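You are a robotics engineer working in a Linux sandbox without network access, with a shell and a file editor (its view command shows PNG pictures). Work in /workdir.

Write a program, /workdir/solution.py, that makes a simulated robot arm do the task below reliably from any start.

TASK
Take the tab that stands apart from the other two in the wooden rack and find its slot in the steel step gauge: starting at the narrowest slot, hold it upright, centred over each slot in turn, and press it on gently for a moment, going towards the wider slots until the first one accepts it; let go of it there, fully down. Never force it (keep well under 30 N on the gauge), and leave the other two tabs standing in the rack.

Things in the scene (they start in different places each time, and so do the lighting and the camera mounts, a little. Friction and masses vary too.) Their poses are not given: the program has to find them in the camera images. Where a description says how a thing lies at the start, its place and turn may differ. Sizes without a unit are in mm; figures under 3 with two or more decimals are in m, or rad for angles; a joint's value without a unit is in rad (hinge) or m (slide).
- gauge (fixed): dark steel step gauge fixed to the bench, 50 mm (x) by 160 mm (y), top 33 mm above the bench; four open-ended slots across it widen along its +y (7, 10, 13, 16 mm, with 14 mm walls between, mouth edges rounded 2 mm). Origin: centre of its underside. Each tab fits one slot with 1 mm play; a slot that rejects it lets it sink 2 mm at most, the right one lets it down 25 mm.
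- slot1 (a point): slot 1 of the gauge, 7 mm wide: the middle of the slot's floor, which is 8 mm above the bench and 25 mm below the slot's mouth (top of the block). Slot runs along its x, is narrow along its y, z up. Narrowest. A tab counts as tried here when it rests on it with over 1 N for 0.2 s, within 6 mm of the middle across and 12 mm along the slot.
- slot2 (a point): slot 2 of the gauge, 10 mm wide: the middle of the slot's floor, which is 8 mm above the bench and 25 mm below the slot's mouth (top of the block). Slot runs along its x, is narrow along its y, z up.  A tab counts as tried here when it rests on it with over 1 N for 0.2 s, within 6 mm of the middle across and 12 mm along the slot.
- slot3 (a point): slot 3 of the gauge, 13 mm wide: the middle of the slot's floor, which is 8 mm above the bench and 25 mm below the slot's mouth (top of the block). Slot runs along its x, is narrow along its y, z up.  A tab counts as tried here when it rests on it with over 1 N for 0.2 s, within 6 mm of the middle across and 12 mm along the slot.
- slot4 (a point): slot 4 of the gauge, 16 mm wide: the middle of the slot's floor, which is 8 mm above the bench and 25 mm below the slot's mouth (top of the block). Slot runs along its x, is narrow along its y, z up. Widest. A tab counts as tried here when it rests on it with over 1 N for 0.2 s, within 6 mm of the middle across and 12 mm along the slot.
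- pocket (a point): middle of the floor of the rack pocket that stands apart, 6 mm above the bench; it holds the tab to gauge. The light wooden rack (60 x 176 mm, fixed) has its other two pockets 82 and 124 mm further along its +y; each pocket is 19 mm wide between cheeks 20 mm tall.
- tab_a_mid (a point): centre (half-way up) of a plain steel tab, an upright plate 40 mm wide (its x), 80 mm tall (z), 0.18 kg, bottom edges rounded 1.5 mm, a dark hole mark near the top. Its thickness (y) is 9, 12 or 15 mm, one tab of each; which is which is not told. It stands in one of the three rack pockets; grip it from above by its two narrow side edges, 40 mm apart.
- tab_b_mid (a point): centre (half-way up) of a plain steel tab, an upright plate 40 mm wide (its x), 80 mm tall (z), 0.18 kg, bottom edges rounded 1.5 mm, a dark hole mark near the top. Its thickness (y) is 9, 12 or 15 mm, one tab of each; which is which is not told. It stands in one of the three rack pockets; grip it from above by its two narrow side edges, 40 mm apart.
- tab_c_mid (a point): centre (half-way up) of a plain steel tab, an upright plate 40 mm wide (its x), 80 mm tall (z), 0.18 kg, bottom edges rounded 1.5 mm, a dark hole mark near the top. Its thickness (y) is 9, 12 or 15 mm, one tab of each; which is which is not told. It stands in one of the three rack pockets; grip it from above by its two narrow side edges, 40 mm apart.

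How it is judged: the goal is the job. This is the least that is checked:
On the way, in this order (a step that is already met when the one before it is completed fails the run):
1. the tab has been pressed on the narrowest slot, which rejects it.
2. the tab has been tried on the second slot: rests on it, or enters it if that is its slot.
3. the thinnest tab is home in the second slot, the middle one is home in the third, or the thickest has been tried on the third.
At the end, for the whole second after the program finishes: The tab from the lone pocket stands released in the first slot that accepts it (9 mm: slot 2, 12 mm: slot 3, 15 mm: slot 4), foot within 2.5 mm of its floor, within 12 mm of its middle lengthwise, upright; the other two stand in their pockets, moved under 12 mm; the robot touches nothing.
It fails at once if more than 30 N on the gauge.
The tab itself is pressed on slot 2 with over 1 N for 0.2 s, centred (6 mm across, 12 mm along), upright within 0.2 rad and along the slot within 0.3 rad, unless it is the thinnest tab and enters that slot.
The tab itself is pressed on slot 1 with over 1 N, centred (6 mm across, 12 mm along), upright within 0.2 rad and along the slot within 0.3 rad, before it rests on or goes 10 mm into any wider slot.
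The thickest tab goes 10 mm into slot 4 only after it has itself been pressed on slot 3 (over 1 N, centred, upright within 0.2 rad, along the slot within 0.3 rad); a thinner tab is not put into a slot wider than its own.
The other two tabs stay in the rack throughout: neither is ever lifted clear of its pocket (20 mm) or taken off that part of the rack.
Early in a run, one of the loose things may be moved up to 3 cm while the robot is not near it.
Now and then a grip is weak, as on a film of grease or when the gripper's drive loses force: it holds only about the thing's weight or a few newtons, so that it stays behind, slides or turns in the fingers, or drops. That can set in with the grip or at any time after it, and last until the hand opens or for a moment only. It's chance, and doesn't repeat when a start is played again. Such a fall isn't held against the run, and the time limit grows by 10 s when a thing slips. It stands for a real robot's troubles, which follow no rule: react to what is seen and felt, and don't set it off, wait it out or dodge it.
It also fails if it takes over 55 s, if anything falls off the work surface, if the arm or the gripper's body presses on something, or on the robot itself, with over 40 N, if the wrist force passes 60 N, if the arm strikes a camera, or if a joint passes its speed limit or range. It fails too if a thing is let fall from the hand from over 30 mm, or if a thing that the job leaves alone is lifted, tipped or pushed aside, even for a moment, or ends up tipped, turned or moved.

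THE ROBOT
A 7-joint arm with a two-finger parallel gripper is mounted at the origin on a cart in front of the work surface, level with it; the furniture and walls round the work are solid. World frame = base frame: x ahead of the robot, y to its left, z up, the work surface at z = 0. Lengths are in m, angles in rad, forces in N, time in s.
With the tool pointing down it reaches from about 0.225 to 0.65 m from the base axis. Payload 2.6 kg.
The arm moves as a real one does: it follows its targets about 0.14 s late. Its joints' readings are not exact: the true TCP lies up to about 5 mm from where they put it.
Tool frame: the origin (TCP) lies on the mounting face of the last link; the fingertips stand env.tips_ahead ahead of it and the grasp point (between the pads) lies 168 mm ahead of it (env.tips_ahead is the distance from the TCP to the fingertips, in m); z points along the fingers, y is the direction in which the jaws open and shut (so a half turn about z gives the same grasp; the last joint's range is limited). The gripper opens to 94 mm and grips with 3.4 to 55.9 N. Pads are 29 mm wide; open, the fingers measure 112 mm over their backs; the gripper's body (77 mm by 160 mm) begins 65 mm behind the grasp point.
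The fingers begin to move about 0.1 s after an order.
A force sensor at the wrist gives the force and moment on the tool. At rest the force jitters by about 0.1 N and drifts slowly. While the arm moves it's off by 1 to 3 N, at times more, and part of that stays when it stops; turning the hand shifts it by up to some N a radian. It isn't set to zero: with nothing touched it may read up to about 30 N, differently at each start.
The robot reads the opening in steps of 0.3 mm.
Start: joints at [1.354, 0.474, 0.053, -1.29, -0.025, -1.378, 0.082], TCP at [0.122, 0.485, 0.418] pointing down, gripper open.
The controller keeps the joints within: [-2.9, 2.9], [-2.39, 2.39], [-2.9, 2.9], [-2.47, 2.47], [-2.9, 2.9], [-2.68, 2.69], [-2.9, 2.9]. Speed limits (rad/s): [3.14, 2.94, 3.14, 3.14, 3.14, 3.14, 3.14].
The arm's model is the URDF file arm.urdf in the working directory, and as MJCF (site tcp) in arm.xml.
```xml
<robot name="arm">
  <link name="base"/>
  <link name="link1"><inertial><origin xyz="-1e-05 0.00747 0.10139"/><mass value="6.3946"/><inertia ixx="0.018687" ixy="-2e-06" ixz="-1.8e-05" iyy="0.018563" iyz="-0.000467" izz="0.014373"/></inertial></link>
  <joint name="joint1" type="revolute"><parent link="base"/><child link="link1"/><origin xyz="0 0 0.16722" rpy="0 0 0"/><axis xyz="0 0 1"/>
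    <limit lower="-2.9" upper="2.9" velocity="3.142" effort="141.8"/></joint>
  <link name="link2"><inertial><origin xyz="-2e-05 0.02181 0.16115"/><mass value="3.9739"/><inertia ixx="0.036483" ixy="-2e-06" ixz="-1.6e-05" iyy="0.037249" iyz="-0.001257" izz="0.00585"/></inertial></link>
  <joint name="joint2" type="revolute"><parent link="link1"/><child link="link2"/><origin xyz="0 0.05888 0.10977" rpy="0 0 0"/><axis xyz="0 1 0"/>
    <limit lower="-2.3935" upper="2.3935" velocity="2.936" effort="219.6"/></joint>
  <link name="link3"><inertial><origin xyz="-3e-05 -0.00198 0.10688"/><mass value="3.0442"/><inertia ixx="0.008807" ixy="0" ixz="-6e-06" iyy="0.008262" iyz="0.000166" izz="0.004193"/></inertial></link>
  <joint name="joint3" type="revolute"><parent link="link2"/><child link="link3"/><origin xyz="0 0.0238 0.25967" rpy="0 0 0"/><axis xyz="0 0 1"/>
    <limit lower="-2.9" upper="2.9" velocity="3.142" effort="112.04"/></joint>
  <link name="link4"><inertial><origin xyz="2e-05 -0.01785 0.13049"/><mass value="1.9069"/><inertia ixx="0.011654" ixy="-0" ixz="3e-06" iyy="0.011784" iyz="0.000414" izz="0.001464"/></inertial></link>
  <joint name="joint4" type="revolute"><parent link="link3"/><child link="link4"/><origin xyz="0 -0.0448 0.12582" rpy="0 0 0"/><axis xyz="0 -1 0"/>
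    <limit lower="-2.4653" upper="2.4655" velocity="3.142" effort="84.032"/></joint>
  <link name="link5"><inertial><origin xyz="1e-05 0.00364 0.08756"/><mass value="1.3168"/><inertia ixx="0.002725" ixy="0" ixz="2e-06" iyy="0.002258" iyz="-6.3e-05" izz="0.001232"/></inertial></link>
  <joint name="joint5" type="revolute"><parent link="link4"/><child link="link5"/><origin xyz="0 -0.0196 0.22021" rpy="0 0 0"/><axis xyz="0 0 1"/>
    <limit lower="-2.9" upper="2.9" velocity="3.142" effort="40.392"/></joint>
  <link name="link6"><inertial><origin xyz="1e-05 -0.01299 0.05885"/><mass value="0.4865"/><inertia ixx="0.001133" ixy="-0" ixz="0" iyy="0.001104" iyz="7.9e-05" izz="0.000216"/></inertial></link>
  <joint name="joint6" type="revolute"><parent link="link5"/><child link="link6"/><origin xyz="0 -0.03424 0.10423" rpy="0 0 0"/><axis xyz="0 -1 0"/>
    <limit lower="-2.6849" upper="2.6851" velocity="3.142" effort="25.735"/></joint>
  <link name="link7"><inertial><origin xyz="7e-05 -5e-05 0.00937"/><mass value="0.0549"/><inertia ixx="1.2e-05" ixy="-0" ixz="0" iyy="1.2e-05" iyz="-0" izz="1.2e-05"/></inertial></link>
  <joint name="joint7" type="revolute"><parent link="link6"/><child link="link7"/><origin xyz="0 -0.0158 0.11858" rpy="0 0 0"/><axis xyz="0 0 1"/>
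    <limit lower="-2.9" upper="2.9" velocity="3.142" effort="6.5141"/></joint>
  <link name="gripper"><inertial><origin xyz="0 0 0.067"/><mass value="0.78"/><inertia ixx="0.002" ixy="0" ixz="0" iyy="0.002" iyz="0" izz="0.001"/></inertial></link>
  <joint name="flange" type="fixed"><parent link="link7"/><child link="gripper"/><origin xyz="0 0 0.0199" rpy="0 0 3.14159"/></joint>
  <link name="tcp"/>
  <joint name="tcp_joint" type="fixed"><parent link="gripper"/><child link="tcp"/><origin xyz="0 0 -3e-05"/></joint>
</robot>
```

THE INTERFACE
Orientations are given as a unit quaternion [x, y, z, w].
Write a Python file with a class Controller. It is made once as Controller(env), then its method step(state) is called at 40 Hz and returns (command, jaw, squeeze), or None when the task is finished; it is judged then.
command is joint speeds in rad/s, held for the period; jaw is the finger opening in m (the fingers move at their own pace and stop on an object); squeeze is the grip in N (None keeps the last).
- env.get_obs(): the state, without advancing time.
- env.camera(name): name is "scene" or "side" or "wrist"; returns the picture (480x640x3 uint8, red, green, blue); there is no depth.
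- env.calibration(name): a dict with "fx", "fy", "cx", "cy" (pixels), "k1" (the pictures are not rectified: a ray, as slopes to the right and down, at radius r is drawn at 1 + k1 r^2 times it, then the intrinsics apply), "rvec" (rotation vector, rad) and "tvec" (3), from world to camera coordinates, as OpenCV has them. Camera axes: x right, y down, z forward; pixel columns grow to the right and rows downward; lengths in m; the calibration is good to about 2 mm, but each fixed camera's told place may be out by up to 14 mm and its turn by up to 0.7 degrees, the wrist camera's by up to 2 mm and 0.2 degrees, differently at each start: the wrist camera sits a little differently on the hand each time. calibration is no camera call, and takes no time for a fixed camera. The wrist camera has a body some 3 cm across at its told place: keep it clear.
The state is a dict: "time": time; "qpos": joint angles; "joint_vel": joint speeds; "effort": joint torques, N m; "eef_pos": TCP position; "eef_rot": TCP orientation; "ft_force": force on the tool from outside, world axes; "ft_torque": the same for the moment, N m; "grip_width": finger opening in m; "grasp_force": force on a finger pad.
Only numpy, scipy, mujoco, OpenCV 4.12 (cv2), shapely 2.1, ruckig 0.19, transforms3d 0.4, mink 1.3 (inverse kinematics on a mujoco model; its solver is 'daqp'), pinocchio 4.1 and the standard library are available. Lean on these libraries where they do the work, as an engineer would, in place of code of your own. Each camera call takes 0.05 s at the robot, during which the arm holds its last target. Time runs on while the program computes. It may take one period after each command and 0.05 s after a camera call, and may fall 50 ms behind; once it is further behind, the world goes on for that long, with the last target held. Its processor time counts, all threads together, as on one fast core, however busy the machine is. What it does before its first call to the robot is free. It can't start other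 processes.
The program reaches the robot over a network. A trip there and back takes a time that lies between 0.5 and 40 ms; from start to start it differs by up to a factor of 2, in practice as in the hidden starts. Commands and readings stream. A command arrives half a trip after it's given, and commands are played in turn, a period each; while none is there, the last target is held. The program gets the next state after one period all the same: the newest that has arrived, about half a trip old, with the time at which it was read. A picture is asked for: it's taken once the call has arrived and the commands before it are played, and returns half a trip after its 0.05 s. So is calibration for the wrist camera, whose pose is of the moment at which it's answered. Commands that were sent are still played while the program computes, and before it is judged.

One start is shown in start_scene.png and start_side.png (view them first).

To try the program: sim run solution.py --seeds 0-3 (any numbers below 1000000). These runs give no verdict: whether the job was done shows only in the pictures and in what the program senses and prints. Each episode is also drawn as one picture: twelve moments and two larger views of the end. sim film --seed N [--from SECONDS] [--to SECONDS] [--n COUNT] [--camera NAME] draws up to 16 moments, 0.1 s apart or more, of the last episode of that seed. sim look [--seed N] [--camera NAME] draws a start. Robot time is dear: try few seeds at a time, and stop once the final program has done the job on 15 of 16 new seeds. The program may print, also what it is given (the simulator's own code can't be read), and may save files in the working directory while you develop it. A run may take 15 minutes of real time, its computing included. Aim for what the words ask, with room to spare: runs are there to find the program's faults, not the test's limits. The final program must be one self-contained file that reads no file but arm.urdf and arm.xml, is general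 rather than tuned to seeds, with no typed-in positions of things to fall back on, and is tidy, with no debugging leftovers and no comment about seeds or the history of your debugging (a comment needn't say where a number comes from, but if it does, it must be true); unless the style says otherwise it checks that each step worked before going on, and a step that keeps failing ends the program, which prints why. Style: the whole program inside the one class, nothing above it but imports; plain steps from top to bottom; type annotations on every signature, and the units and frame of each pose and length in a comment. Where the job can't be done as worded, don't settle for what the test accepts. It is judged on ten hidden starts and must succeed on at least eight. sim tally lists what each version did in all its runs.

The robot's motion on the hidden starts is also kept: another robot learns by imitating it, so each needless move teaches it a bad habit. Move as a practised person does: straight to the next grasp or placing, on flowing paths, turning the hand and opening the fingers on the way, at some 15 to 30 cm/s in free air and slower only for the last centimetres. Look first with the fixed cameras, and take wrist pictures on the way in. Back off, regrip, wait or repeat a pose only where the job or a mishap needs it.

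View /workdir/start_scene.png

View /workdir/start_side.png

```bash
cd /workdir; ls -la; cat arm.xml; sim --help; sim run --help; sim look --help; sim film --help; nproc
```

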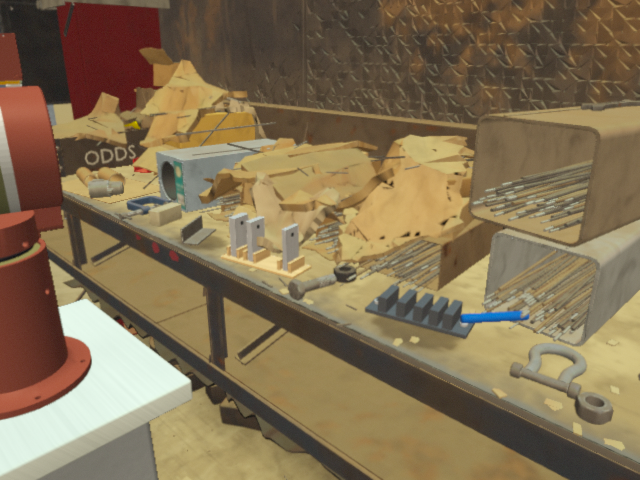

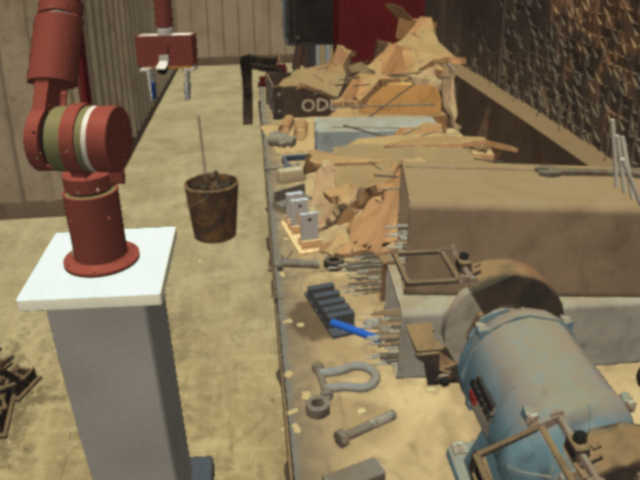

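```text
total 896
drwxr-xr-x  3 agent agent   4096 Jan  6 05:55 .
drwxr-xr-x 23 root  root    4096 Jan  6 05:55 ..
-rw-r--r--  1 agent agent   3482 Jan  1  1970 arm.urdf
-rw-r--r--  1 agent agent   2417 Jan  1  1970 arm.xml
drwxr-xr-x  2 agent agent   4096 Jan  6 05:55 pics
-rw-r--r--  1 agent agent 468163 Jan  1  1970 start_scene.png
-rw-r--r--  1 agent agent 425620 Jan  1  1970 start_side.png
<mujoco model="arm">
  <compiler angle="radian" eulerseq="XYZ"/>
  <worldbody>
    <body name="link1" pos="0 0 0.16722" euler="0 0 0">
      <joint name="joint1" axis="0 0 1" range="-2.9 2.9" armature="4.03"/>
      <inertial pos="-1e-05 0.00747 0.10139" mass="6.3946" fullinertia="0.018687 0.018563 0.014373 -2e-06 -1.8e-05 -0.000467"/>
      <body name="link2" pos="0 0.05888 0.10977" euler="0 0 0">
        <joint name="joint2" axis="0 1 0" range="-2.3935 2.3935" armature="10.8"/>
        <inertial pos="-2e-05 0.02181 0.16115" mass="3.9739" fullinertia="0.036483 0.037249 0.00585 -2e-06 -1.6e-05 -0.001257"/>
        <body name="link3" pos="0 0.0238 0.25967" euler="0 0 0">
          <joint name="joint3" axis="0 0 1" range="-2.9 2.9" armature="2.33"/>
          <inertial pos="-3e-05 -0.00198 0.10688" mass="3.0442" fullinertia="0.008807 0.008262 0.004193 0 -6e-06 0.000166"/>
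          <body name="link4" pos="0 -0.0448 0.12582" euler="0 0 0">
            <joint name="joint4" axis="0 -1 0" range="-2.4653 2.4655" armature="2.22"/>
            <inertial pos="2e-05 -0.01785 0.13049" mass="1.9069" fullinertia="0.011654 0.011784 0.001464 -0 3e-06 0.000414"/>
            <body name="link5" pos="0 -0.0196 0.22021" euler="0 0 0">
              <joint name="joint5" axis="0 0 1" range="-2.9 2.9" armature="0.339"/>
              <inertial pos="1e-05 0.00364 0.08756" mass="1.3168" fullinertia="0.002725 0.002258 0.001232 0 2e-06 -6.3e-05"/>
              <body name="link6" pos="0 -0.03424 0.10423" euler="0 0 0">
                <joint name="joint6" axis="0 -1 0" range="-2.6849 2.6851" armature="0.236"/>
                <inertial pos="1e-05 -0.01299 0.05885" mass="0.4865" fullinertia="0.001133 0.001104 0.000216 -0 0 7.9e-05"/>
                <body name="link7" pos="0 -0.0158 0.11858" euler="0 0 0">
                  <joint name="joint7" axis="0 0 1" range="-2.9 2.9" armature="0.0128"/>
                  <inertial pos="7e-05 -5e-05 0.00937" mass="0.0549" fullinertia="1.2e-05 1.2e-05 1.2e-05 -0 0 -0"/>
                  <body name="gripper" pos="0 0 0.0199" euler="0 0 3.14159">
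                    <inertial pos="0 0 0.067" mass="0.78" diaginertia="0.002 0.002 0.001"/>
                    <site name="tcp" pos="0 0 -3e-05"/>
                  </body>
                </body>
              </body>
            </body>
          </body>
        </body>
      </body>
    </body>
  </worldbody>
</mujoco>usage: sim [-h] {run,look,film,tally} ...

positional arguments:
  {run,look,film,tally}

options:
  -h, --help            show this help message and exit
usage: sim run [-h] [--seeds SEEDS] [--film] program

positional arguments:
  program

options:
  -h, --help     show this help message and exit
  --seeds SEEDS
  --film
usage: sim look [-h] [--seed SEED] [--camera CAMERA]

options:
  -h, --help       show this help message and exit
  --seed SEED
  --camera CAMERA
usage: sim film [-h] [--seed SEED] [--from START] [--to STOP] [--n N]
                [--camera CAMERA]

options:
  -h, --help       show this help message and exit
  --seed SEED
  --from START
  --to STOP
  --n N
  --camera CAMERA
4
```

```bash
cd /workdir; for s in 1 2 3 4; do sim look --seed $s; done; sim look --seed 1 --camera wrist; ls pics; sim tally
```

```text
picture: /workdir/pics/look_1.png
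picture: /workdir/pics/look_2.png
picture: /workdir/pics/look_3.png
picture: /workdir/pics/look_4.png
picture: /workdir/pics/look_5.png
look_1.png
look_2.png
look_3.png
look_4.png
look_5.png
no runs yet
```

View /workdir/pics/look_1.png

View /workdir/pics/look_2.png

View /workdir/pics/look_3.png

View /workdir/pics/look_5.png

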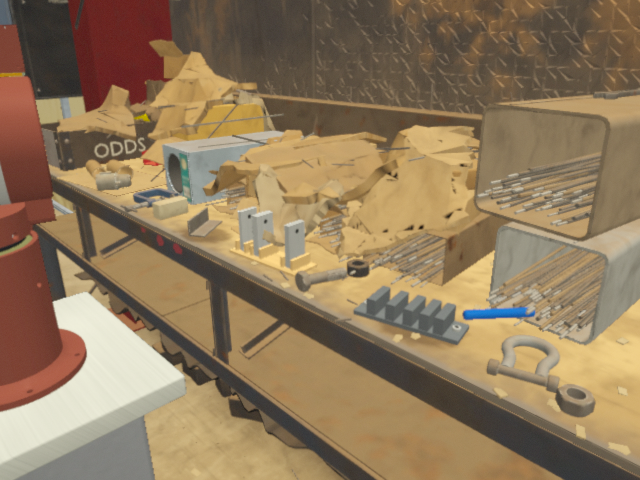

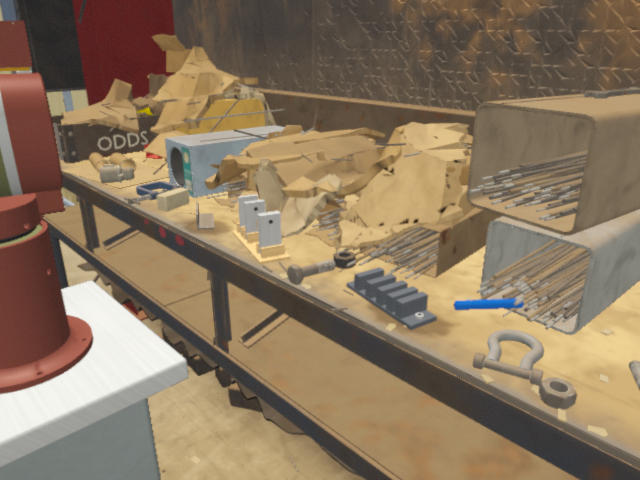

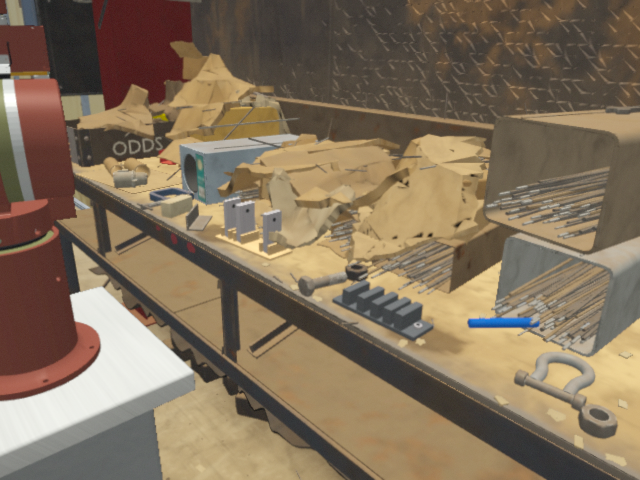

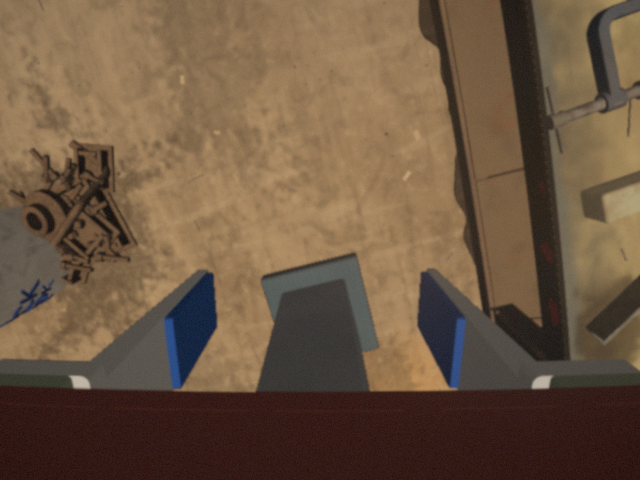

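```bash
cd /workdir; mkdir -p data; cat > probe0.py <<'E'
import numpy as np, pickle, time
class Controller:
    def __init__(self, env):
        self.env=env
        d={'obs':env.get_obs(),'tips':env.tips_ahead}
        for n in ('scene','side','wrist'):
            d[n]=(env.camera(n),env.calibration(n))
            print(n,d[n][1])
        print(d['obs'],d['tips'],[a for a in dir(env) if a[0]!='_'])
        pickle.dump(d,open('data/p0_%d.pkl'%(time.time()*1000),'wb'))
    def step(self,s): return None
E
sim run probe0.py --seeds 0-1; ls data pics
```

```text
seed 0: ran (1.47 s)
  peaks (forces smoothed over 0.04 s; joint_speed as a share of its limit): {'wrist_N': 0.01, 'joint_speed': 0.0}
  printed:
    scene {'fx': 499.91948313501865, 'fy': 499.91948313501865, 'cx': 327.18760571456573, 'cy': 241.21454209740946, 'k1': -0.035181256889226534, 'rvec': array([ 1.80620152, -0.76932419,  0.48242759]), 'tvec': array([-0.38735304,  0.16384383,  0.64115324])}
    side {'fx': 634.5652884617903, 'fy': 634.5652884617903, 'cx': 320.7851524776221, 'cy': 244.40425128600302, 'k1': -0.1927915483330358, 'rvec': array([ 2.02279976, -0.1275074 ,  0.04203497]), 'tvec': array([-0.46449409,  0.05168043,  1.36695606])}
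    wrist {'fx': 369.99035724335107, 'fy': 369.99035724335107, 'cx': 323.2060720280537, 'cy': 239.02954651978163, 'k1': -0.05140309496461848, 'rvec': array([-2.87510089,  0.35737964,  0.04267658]), 'tvec': array([-0.00112323,  0.4529608 ,  0.5238327 ])}
    {'time': 0.0, 'qpos': array([ 1.35389817,  0.47500806,  0.05356602, -1.29069816, -0.02481858,
           -1.37769898,  0.08220301]), 'joint_vel': array([-0.00081777, -0.00042871, -0.00086001, -0.00018806,  0.00048494,
            0.00132334,  0.00020357]), 'effort': array([-2.86389808e-02, -3.27351120e+01, -1.34569657e+00,  1.32348300e+01,
           -5.88211728e-01, -1.49514328e-02,  2.67808324e-02]), 'eef_pos': array([0.12208779, 0.48481336, 0.41713593]), 'eef_rot': array([ 7.88723532e-01,  6.14747788e-01, -4.76819220e-04,  3.45806948e-04]), 'ft_force': array([  9.08773606,  17.51499314, -29.34069774]), 'ft_torque': array([ 0.45638059, -0.55231263, -0.18955834]), 'grasp_force': 0.0, 'grip_width': 0.093796} 0.1791 ['MotionError', 'calibration', 'camera', 'get_obs', 'tips_ahead']
seed 1: ran (1.46 s)
  peaks (forces smoothed over 0.04 s; joint_speed as a share of its limit): {'wrist_N': 0.01, 'joint_speed': 0.0}
  printed:
    scene {'fx': 499.91948313501865, 'fy': 499.91948313501865, 'cx': 327.18760571456573, 'cy': 241.21454209740946, 'k1': -0.035181256889226534, 'rvec': array([ 1.8193684 , -0.74704275,  0.50953625]), 'tvec': array([-0.39636666,  0.15724381,  0.6098444 ])}
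    side {'fx': 634.5652884617903, 'fy': 634.5652884617903, 'cx': 320.7851524776221, 'cy': 244.40425128600302, 'k1': -0.1927915483330358, 'rvec': array([ 2.06143971, -0.10581504,  0.0454227 ]), 'tvec': array([-0.47316249,  0.01595984,  1.37712239])}
    wrist {'fx': 369.99035724335107, 'fy': 369.99035724335107, 'cx': 323.2060720280537, 'cy': 239.02954651978163, 'k1': -0.05140309496461848, 'rvec': array([-2.87510094,  0.3573793 ,  0.04267638]), 'tvec': array([-0.00112498,  0.45296034,  0.5238339 ])}
    {'time': 0.0, 'qpos': array([ 1.3539001 ,  0.47500983,  0.05356333, -1.29070008, -0.02481803,
           -1.37769387,  0.0821992 ]), 'joint_vel': array([-6.87831369e-04, -9.87285377e-05,  8.35235597e-04,  5.80620073e-04,
            5.96478473e-04,  6.48881451e-04,  4.58131199e-04]), 'effort': array([-2.47266695e-02, -3.27060007e+01, -1.33170170e+00,  1.32694838e+01,
           -5.62279742e-01, -3.77064981e-03,  2.63250275e-02]), 'eef_pos': array([0.12208782, 0.48481372, 0.41713452]), 'eef_rot': array([ 7.88722520e-01,  6.14749088e-01, -4.76120692e-04,  3.45565053e-04]), 'ft_force': array([  2.62163438, -16.6630709 ,  -7.56496531]), 'ft_torque': array([-0.1912268 ,  0.04671677, -0.17963058]), 'grasp_force': 0.0, 'grip_width': 0.093796} 0.1791 ['MotionError', 'calibration', 'camera', 'get_obs', 'tips_ahead']
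2 run
data:
p0_1799215017384.pkl
p0_1799215019090.pkl

pics:
look_1.png
look_2.png
look_3.png
look_4.png
look_5.png
```

```bash
cd /workdir; cat > util.py <<'E'
import numpy as np, cv2, pickle, glob
from scipy.spatial.transform import Rotation as R
def KD(c): return np.array([[c['fx'],0,c['cx']],[0,c['fy'],c['cy']],[0,0,1]]), np.array([c['k1'],0,0,0.])
def proj(c,P):
    K,D=KD(c); return cv2.projectPoints(np.asarray(P,float).reshape(-1,3),c['rvec'],c['tvec'],K,D)[0][:,0]
def pose(c):
    Rm=R.from_rotvec(c['rvec']).as_matrix(); return Rm.T,-Rm.T@c['tvec']
def ortho(im,c,z,x=(.25,.75),y=(-.45,.45),res=.001):
    X,Y=np.meshgrid(np.arange(*x,res),np.arange(*y,res)[::-1])
    uv=proj(c,np.c_[X.ravel(),Y.ravel(),np.full(X.size,z)]).reshape(*X.shape,2).astype('f4')
    return cv2.remap(im,uv,None,cv2.INTER_CUBIC)
E
cat > v0.py <<'E'
from util import *
fs=sorted(glob.glob('data/p0*'))
out=[];crops=[]
for f in fs:
    d=pickle.load(open(f,'rb'))
    for n in('scene','side','wrist'): print(n,pose(d[n][1])[1])
    Rt=R.from_quat(d['obs']['eef_rot']).as_matrix(); Rc,pc=pose(d['wrist'][1])
    print(Rt.round(3),(Rt.T@Rc).round(4),Rt.T@(pc-d['obs']['eef_pos']))
    for n in('scene','side'): out.append(ortho(*d[n],0.0,x=(.3,.65)))
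    crops.append(np.hstack([cv2.resize(d['scene'][0][190:350,200:490],None,fx=4,fy=4,interpolation=cv2.INTER_CUBIC),cv2.resize(d['side'][0][170:350,260:380],(426,640),interpolation=cv2.INTER_CUBIC)]))
cv2.imwrite('a.png',np.hstack(out)[...,::-1]);cv2.imwrite('b.png',np.vstack(crops)[...,::-1])
E
python3 v0.py
```

View /workdir/a.png

View /workdir/b.png

```text
scene [-0.07630385 -0.64624346  0.3609563 ]
side [ 0.36515349 -1.24574691  0.65983414]
wrist [0.13940189 0.5494071  0.39786334]
[[ 0.244  0.97  -0.   ]
 [ 0.97  -0.244 -0.001]
 [-0.001 -0.    -1.   ]] [[-6.000e-04 -9.702e-01 -2.422e-01]
 [ 1.000e+00 -8.000e-04  9.000e-04]
 [-1.000e-03 -2.422e-01  9.702e-01]] [0.06688849 0.00101925 0.0191925 ]
scene [-0.09593588 -0.66696508  0.36594884]
side [ 0.347348   -1.24990691  0.63567017]
wrist [0.13940041 0.54940764 0.39786205]
[[ 0.244  0.97  -0.   ]
 [ 0.97  -0.244 -0.001]
 [-0.001 -0.    -1.   ]] [[-5.000e-04 -9.702e-01 -2.422e-01]
 [ 1.000e+00 -8.000e-04  9.000e-04]
 [-1.000e-03 -2.422e-01  9.702e-01]] [0.06688903 0.00101741 0.0191951 ]
```

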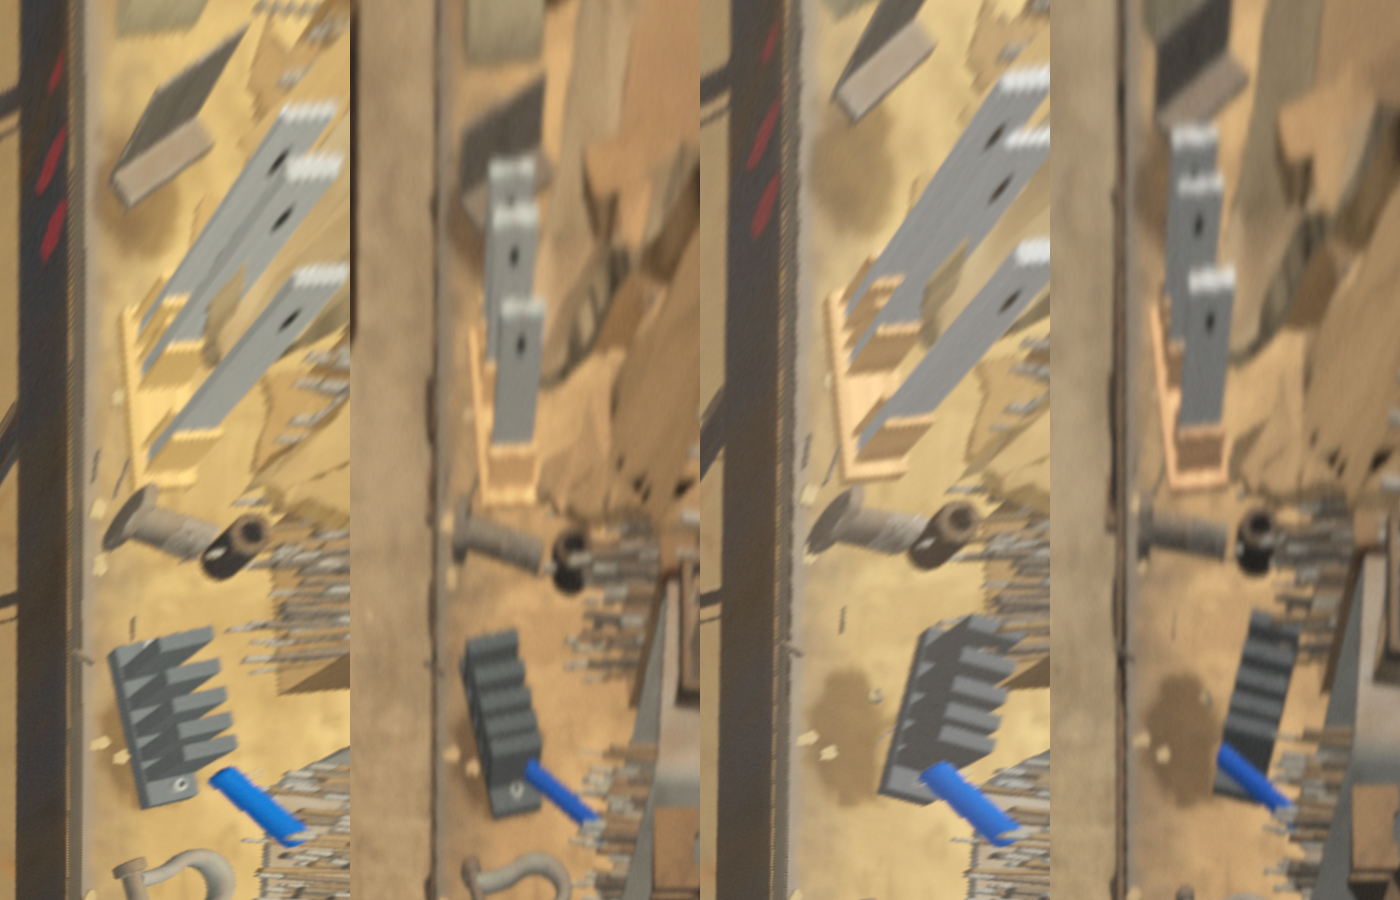

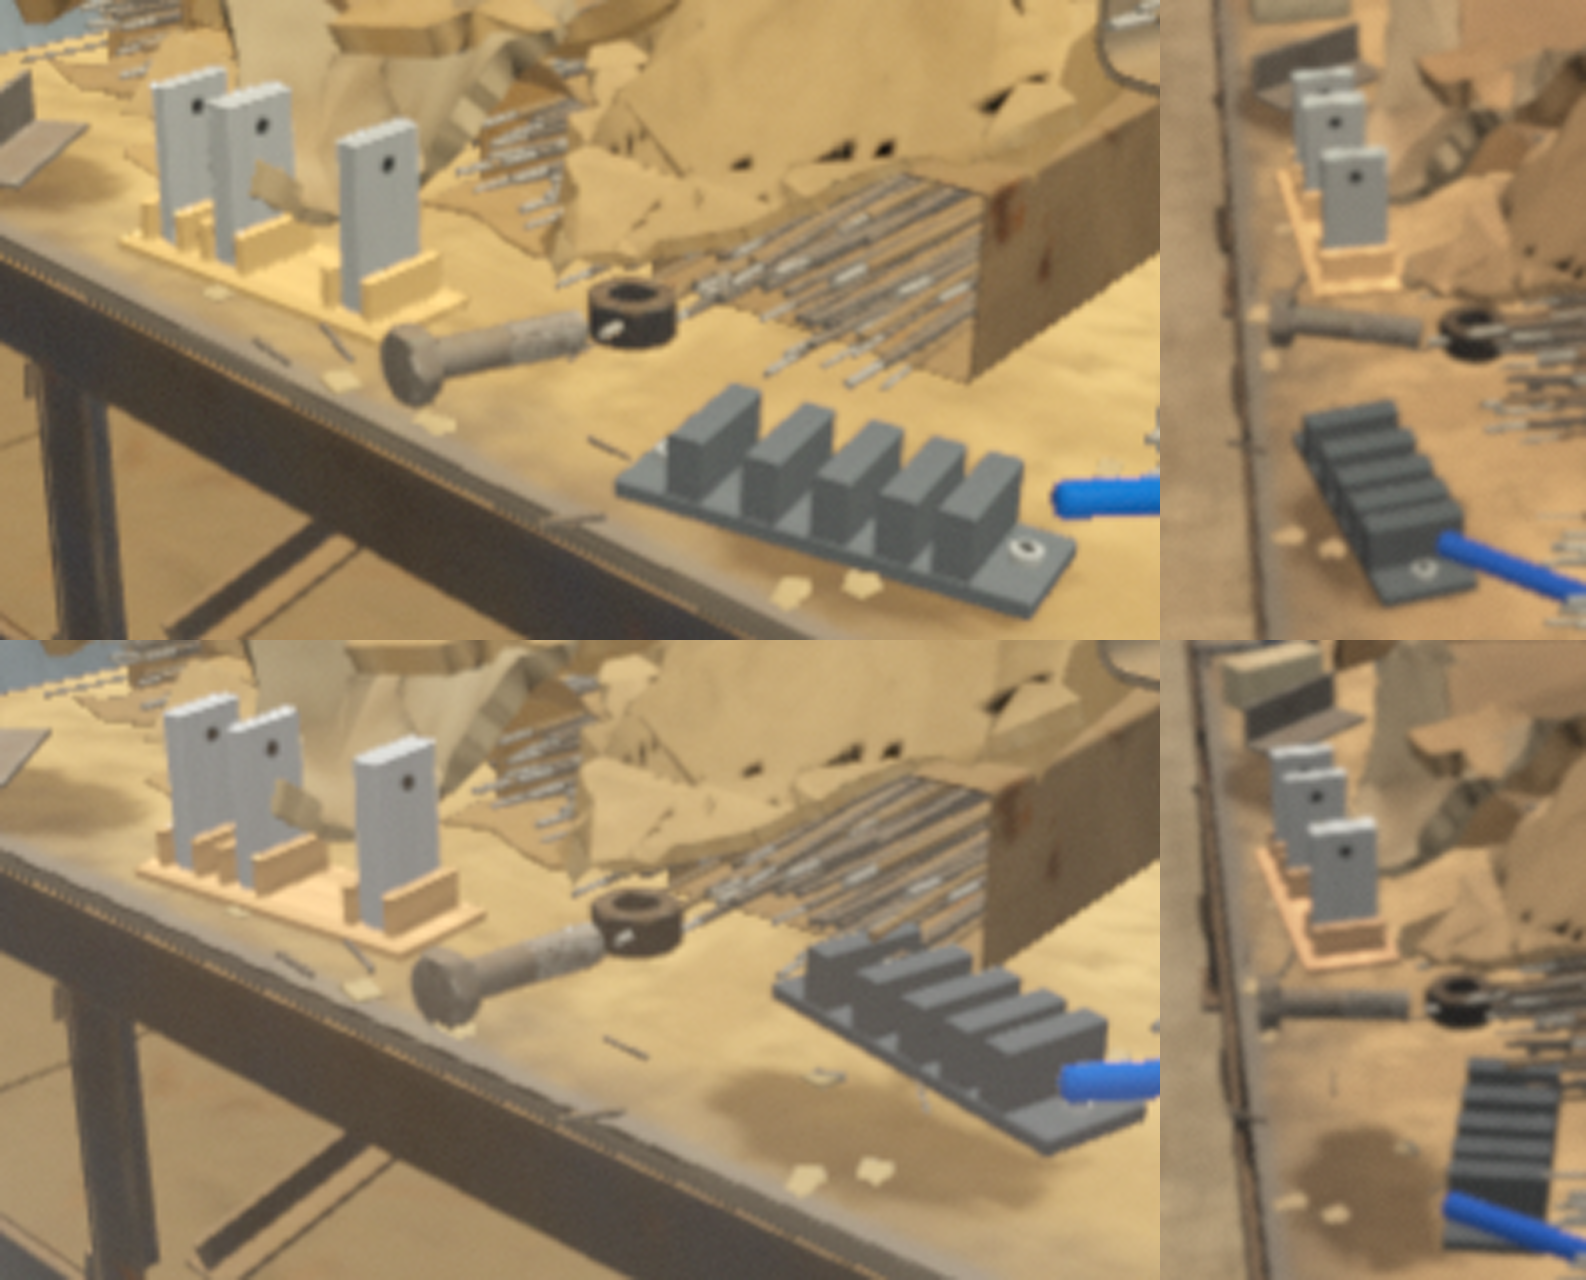

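```bash
cd /workdir; cat > probe1.py <<'E'
import numpy as np, pickle, time, mujoco
from scipy.spatial.transform import Rotation as R
class Controller:
    def __init__(self, env):
        self.env=env
        self.m=mujoco.MjModel.from_xml_path('arm.xml'); self.d=mujoco.MjData(self.m)
        self.s=env.get_obs(); self.q=self.s['qpos'].copy(); self.log=[]; self.pics=[]
        self.g=self.run()
    def fk(self,q):
        self.d.qpos[:]=q; mujoco.mj_kinematics(self.m,self.d); mujoco.mj_comPos(self.m,self.d)
        return self.d.site_xpos[0].copy(), self.d.site_xmat[0].reshape(3,3).copy()
    def ik(self,p,yaw):
        Rt=R.from_euler('xz',[np.pi,yaw]).as_matrix(); q=self.q.copy()
        for _ in range(3):
            a,b=self.fk(q); J=np.zeros((6,7)); mujoco.mj_jacSite(self.m,self.d,J[:3],J[3:],0)
            J[:,2]=0
            q+=np.linalg.pinv(J)@np.r_[p-a,R.from_matrix(Rt@b.T).as_rotvec()]
        return q
    def pic(self,n,tag):
        t0=self.s['time']; im=self.env.camera(n); o1=self.env.get_obs(); c=self.env.calibration(n) ; o2=self.env.get_obs()
        self.pics.append(dict(name=n,tag=tag,im=im,cal=c,t0=t0,o1=o1,o2=o2,k=len(self.log)))
    def move(self,p,yaw,T,shots=()):
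        a,b=self.fk(self.q); y0=np.arctan2(b[1,0],b[0,0]); n=int(T*40)
        for i in range(1,n+1):
            u=i/n; u=u**3*(10-15*u+6*u*u)
            q=self.ik(a+(np.array(p)-a)*u,y0+(yaw-y0)*u); v=(q-self.q)*40; self.q=q
            yield v
            if i in shots: self.pic('wrist','mov')
        for i in range(20): yield np.zeros(7)
        self.pic('wrist','rest')
    def run(self):
        self.pic('scene','s'); self.pic('side','s')
        yield from self.move([.45,.02,.38],1.57,2.5,(70,85))
        yield from self.move([.45,.02,.29],1.57,.8,(16,))
        yield from self.move([.46,-.30,.29],1.57,1.8,(20,45,55))
        pickle.dump((self.log,self.pics),open('data/p1_%d.pkl'%(time.time()*1000),'wb'))
    def step(self,s):
        self.s=s; self.log.append((s,self.q.copy()))
        v=next(self.g,None)
        return None if v is None else (v,.094,None)
E
sim run probe1.py --seeds 1-3
cat > v1.py <<'E'
from util import *
rows=[]
for f in sorted(glob.glob('data/p1*')):
    log,pics=pickle.load(open(f,'rb'))
    rows.append(np.hstack([p['im'] for p in pics if p['tag']=='rest']))
    for p in pics: print(p['tag'],p['k'],np.round([p['t0'],p['o1']['time'],p['o2']['time']]+[l[0]['time'] for l in log[p['k']:p['k']+4]],4))
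    print((log[-1][0]['qpos']-log[-1][1]).round(4),log[-1][1].round(2))
cv2.imwrite('a.png',np.vstack(rows)[...,::-1])
cv2.imwrite('b.png',np.vstack([np.hstack([p['im'] for p in pics if p['tag']=='mov'][i:i+3]) for i in (0,3)])[...,::-1])
E
python3 v1.py
```

View /workdir/a.png

View /workdir/b.png

```text
seed 1: ran (8.5 s)
  peaks (forces smoothed over 0.04 s; joint_speed as a share of its limit): {'wrist_N': 1.24, 'joint_speed': 0.41}
seed 2: ran (8.61 s)
  peaks (forces smoothed over 0.04 s; joint_speed as a share of its limit): {'wrist_N': 1.46, 'joint_speed': 0.41}
seed 3: ran (8.52 s)
  peaks (forces smoothed over 0.04 s; joint_speed as a share of its limit): {'wrist_N': 1.36, 'joint_speed': 0.41}
seed 1 drawn, picture: /workdir/pics/film_5_1.png
seed 2 drawn, picture: /workdir/pics/film_5_2.png
seed 3 drawn, picture: /workdir/pics/film_5_3.png
3 run
s 1 [0.     0.05   0.05   0.1333 0.1583 0.1833 0.2083]
s 1 [0.     0.1083 0.1083 0.1333 0.1583 0.1833 0.2083]
mov 71 [1.8583 1.9083 1.9083 1.9333 1.9583 1.9833 2.0083]
mov 86 [2.2833 2.3417 2.3417 2.3667 2.3917 2.4167 2.4417]
rest 121 [3.2167 3.2667 3.275  3.3    3.325  3.35   3.375 ]
mov 137 [3.675 3.725 3.725 3.75  3.775 3.8   3.825]
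rest 173 [4.625  4.675  4.6833 4.7083 4.7333 4.7583 4.7833]
mov 193 [5.1833 5.2333 5.2333 5.2583 5.2833 5.3083 5.3333]
mov 218 [5.8583 5.9167 5.9167 5.9417 5.9667 5.9917 6.0167]
mov 228 [6.1667 6.2167 6.225  6.25   6.275  6.3    6.325 ]
rest 265 [7.15 7.2  7.2 ]
[ 0.0006 -0.0012  0.      0.0003 -0.0003  0.0001 -0.    ] [-0.55  0.71  0.05 -1.31 -0.04 -1.13 -2.06]
s 1 [0.     0.05   0.05   0.1333 0.1583 0.1833 0.2083]
s 1 [0.     0.1083 0.1083 0.1333 0.1583 0.1833 0.2083]
mov 71 [1.8583 1.9083 1.9167 1.9417 1.9667 1.9917 2.0167]
mov 86 [2.2917 2.3417 2.35   2.375  2.4    2.425  2.45  ]
rest 121 [3.225 3.275 3.275 3.3   3.325 3.35  3.375]
mov 137 [3.675  3.7333 3.7333 3.7583 3.7833 3.8083 3.8333]
rest 173 [4.6333 4.6917 4.6917 4.7167 4.7417 4.7667 4.7917]
mov 193 [5.1917 5.25   5.25   5.275  5.3    5.325  5.35  ]
mov 218 [5.875  5.925  5.9333 5.9583 5.9833 6.0083 6.0333]
mov 228 [6.1833 6.2333 6.2417 6.2667 6.2917 6.3167 6.3417]
rest 265 [7.1667 7.2167 7.2167]
[ 0.0006 -0.0012  0.      0.0003 -0.0003  0.0001 -0.    ] [-0.55  0.71  0.05 -1.31 -0.04 -1.13 -2.06]
s 1 [0.     0.0583 0.0583 0.1333 0.1583 0.1833 0.2083]
s 1 [0.     0.1083 0.1083 0.1333 0.1583 0.1833 0.2083]
mov 71 [1.8583 1.925  1.925  1.95   1.975  2.     2.025 ]
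mov 86 [2.3    2.3667 2.3667 2.3917 2.4167 2.4417 2.4667]
rest 121 [3.2417 3.3083 3.3083 3.3333 3.3583 3.3833 3.4083]
mov 137 [3.7083 3.775  3.775  3.8    3.825  3.85   3.875 ]
rest 173 [4.675  4.7417 4.7417 4.7667 4.7917 4.8167 4.8417]
mov 193 [5.2417 5.3083 5.3083 5.3333 5.3583 5.3833 5.4083]
mov 218 [5.9333 6.     6.     6.025  6.05   6.075  6.1   ]
mov 228 [6.25   6.3167 6.3167 6.3417 6.3667 6.3917 6.4167]
rest 265 [7.2417 7.3083 7.3083]
[ 0.0006 -0.0011  0.      0.0003 -0.0003  0.0001 -0.    ] [-0.55  0.71  0.05 -1.31 -0.04 -1.13 -2.06]
```

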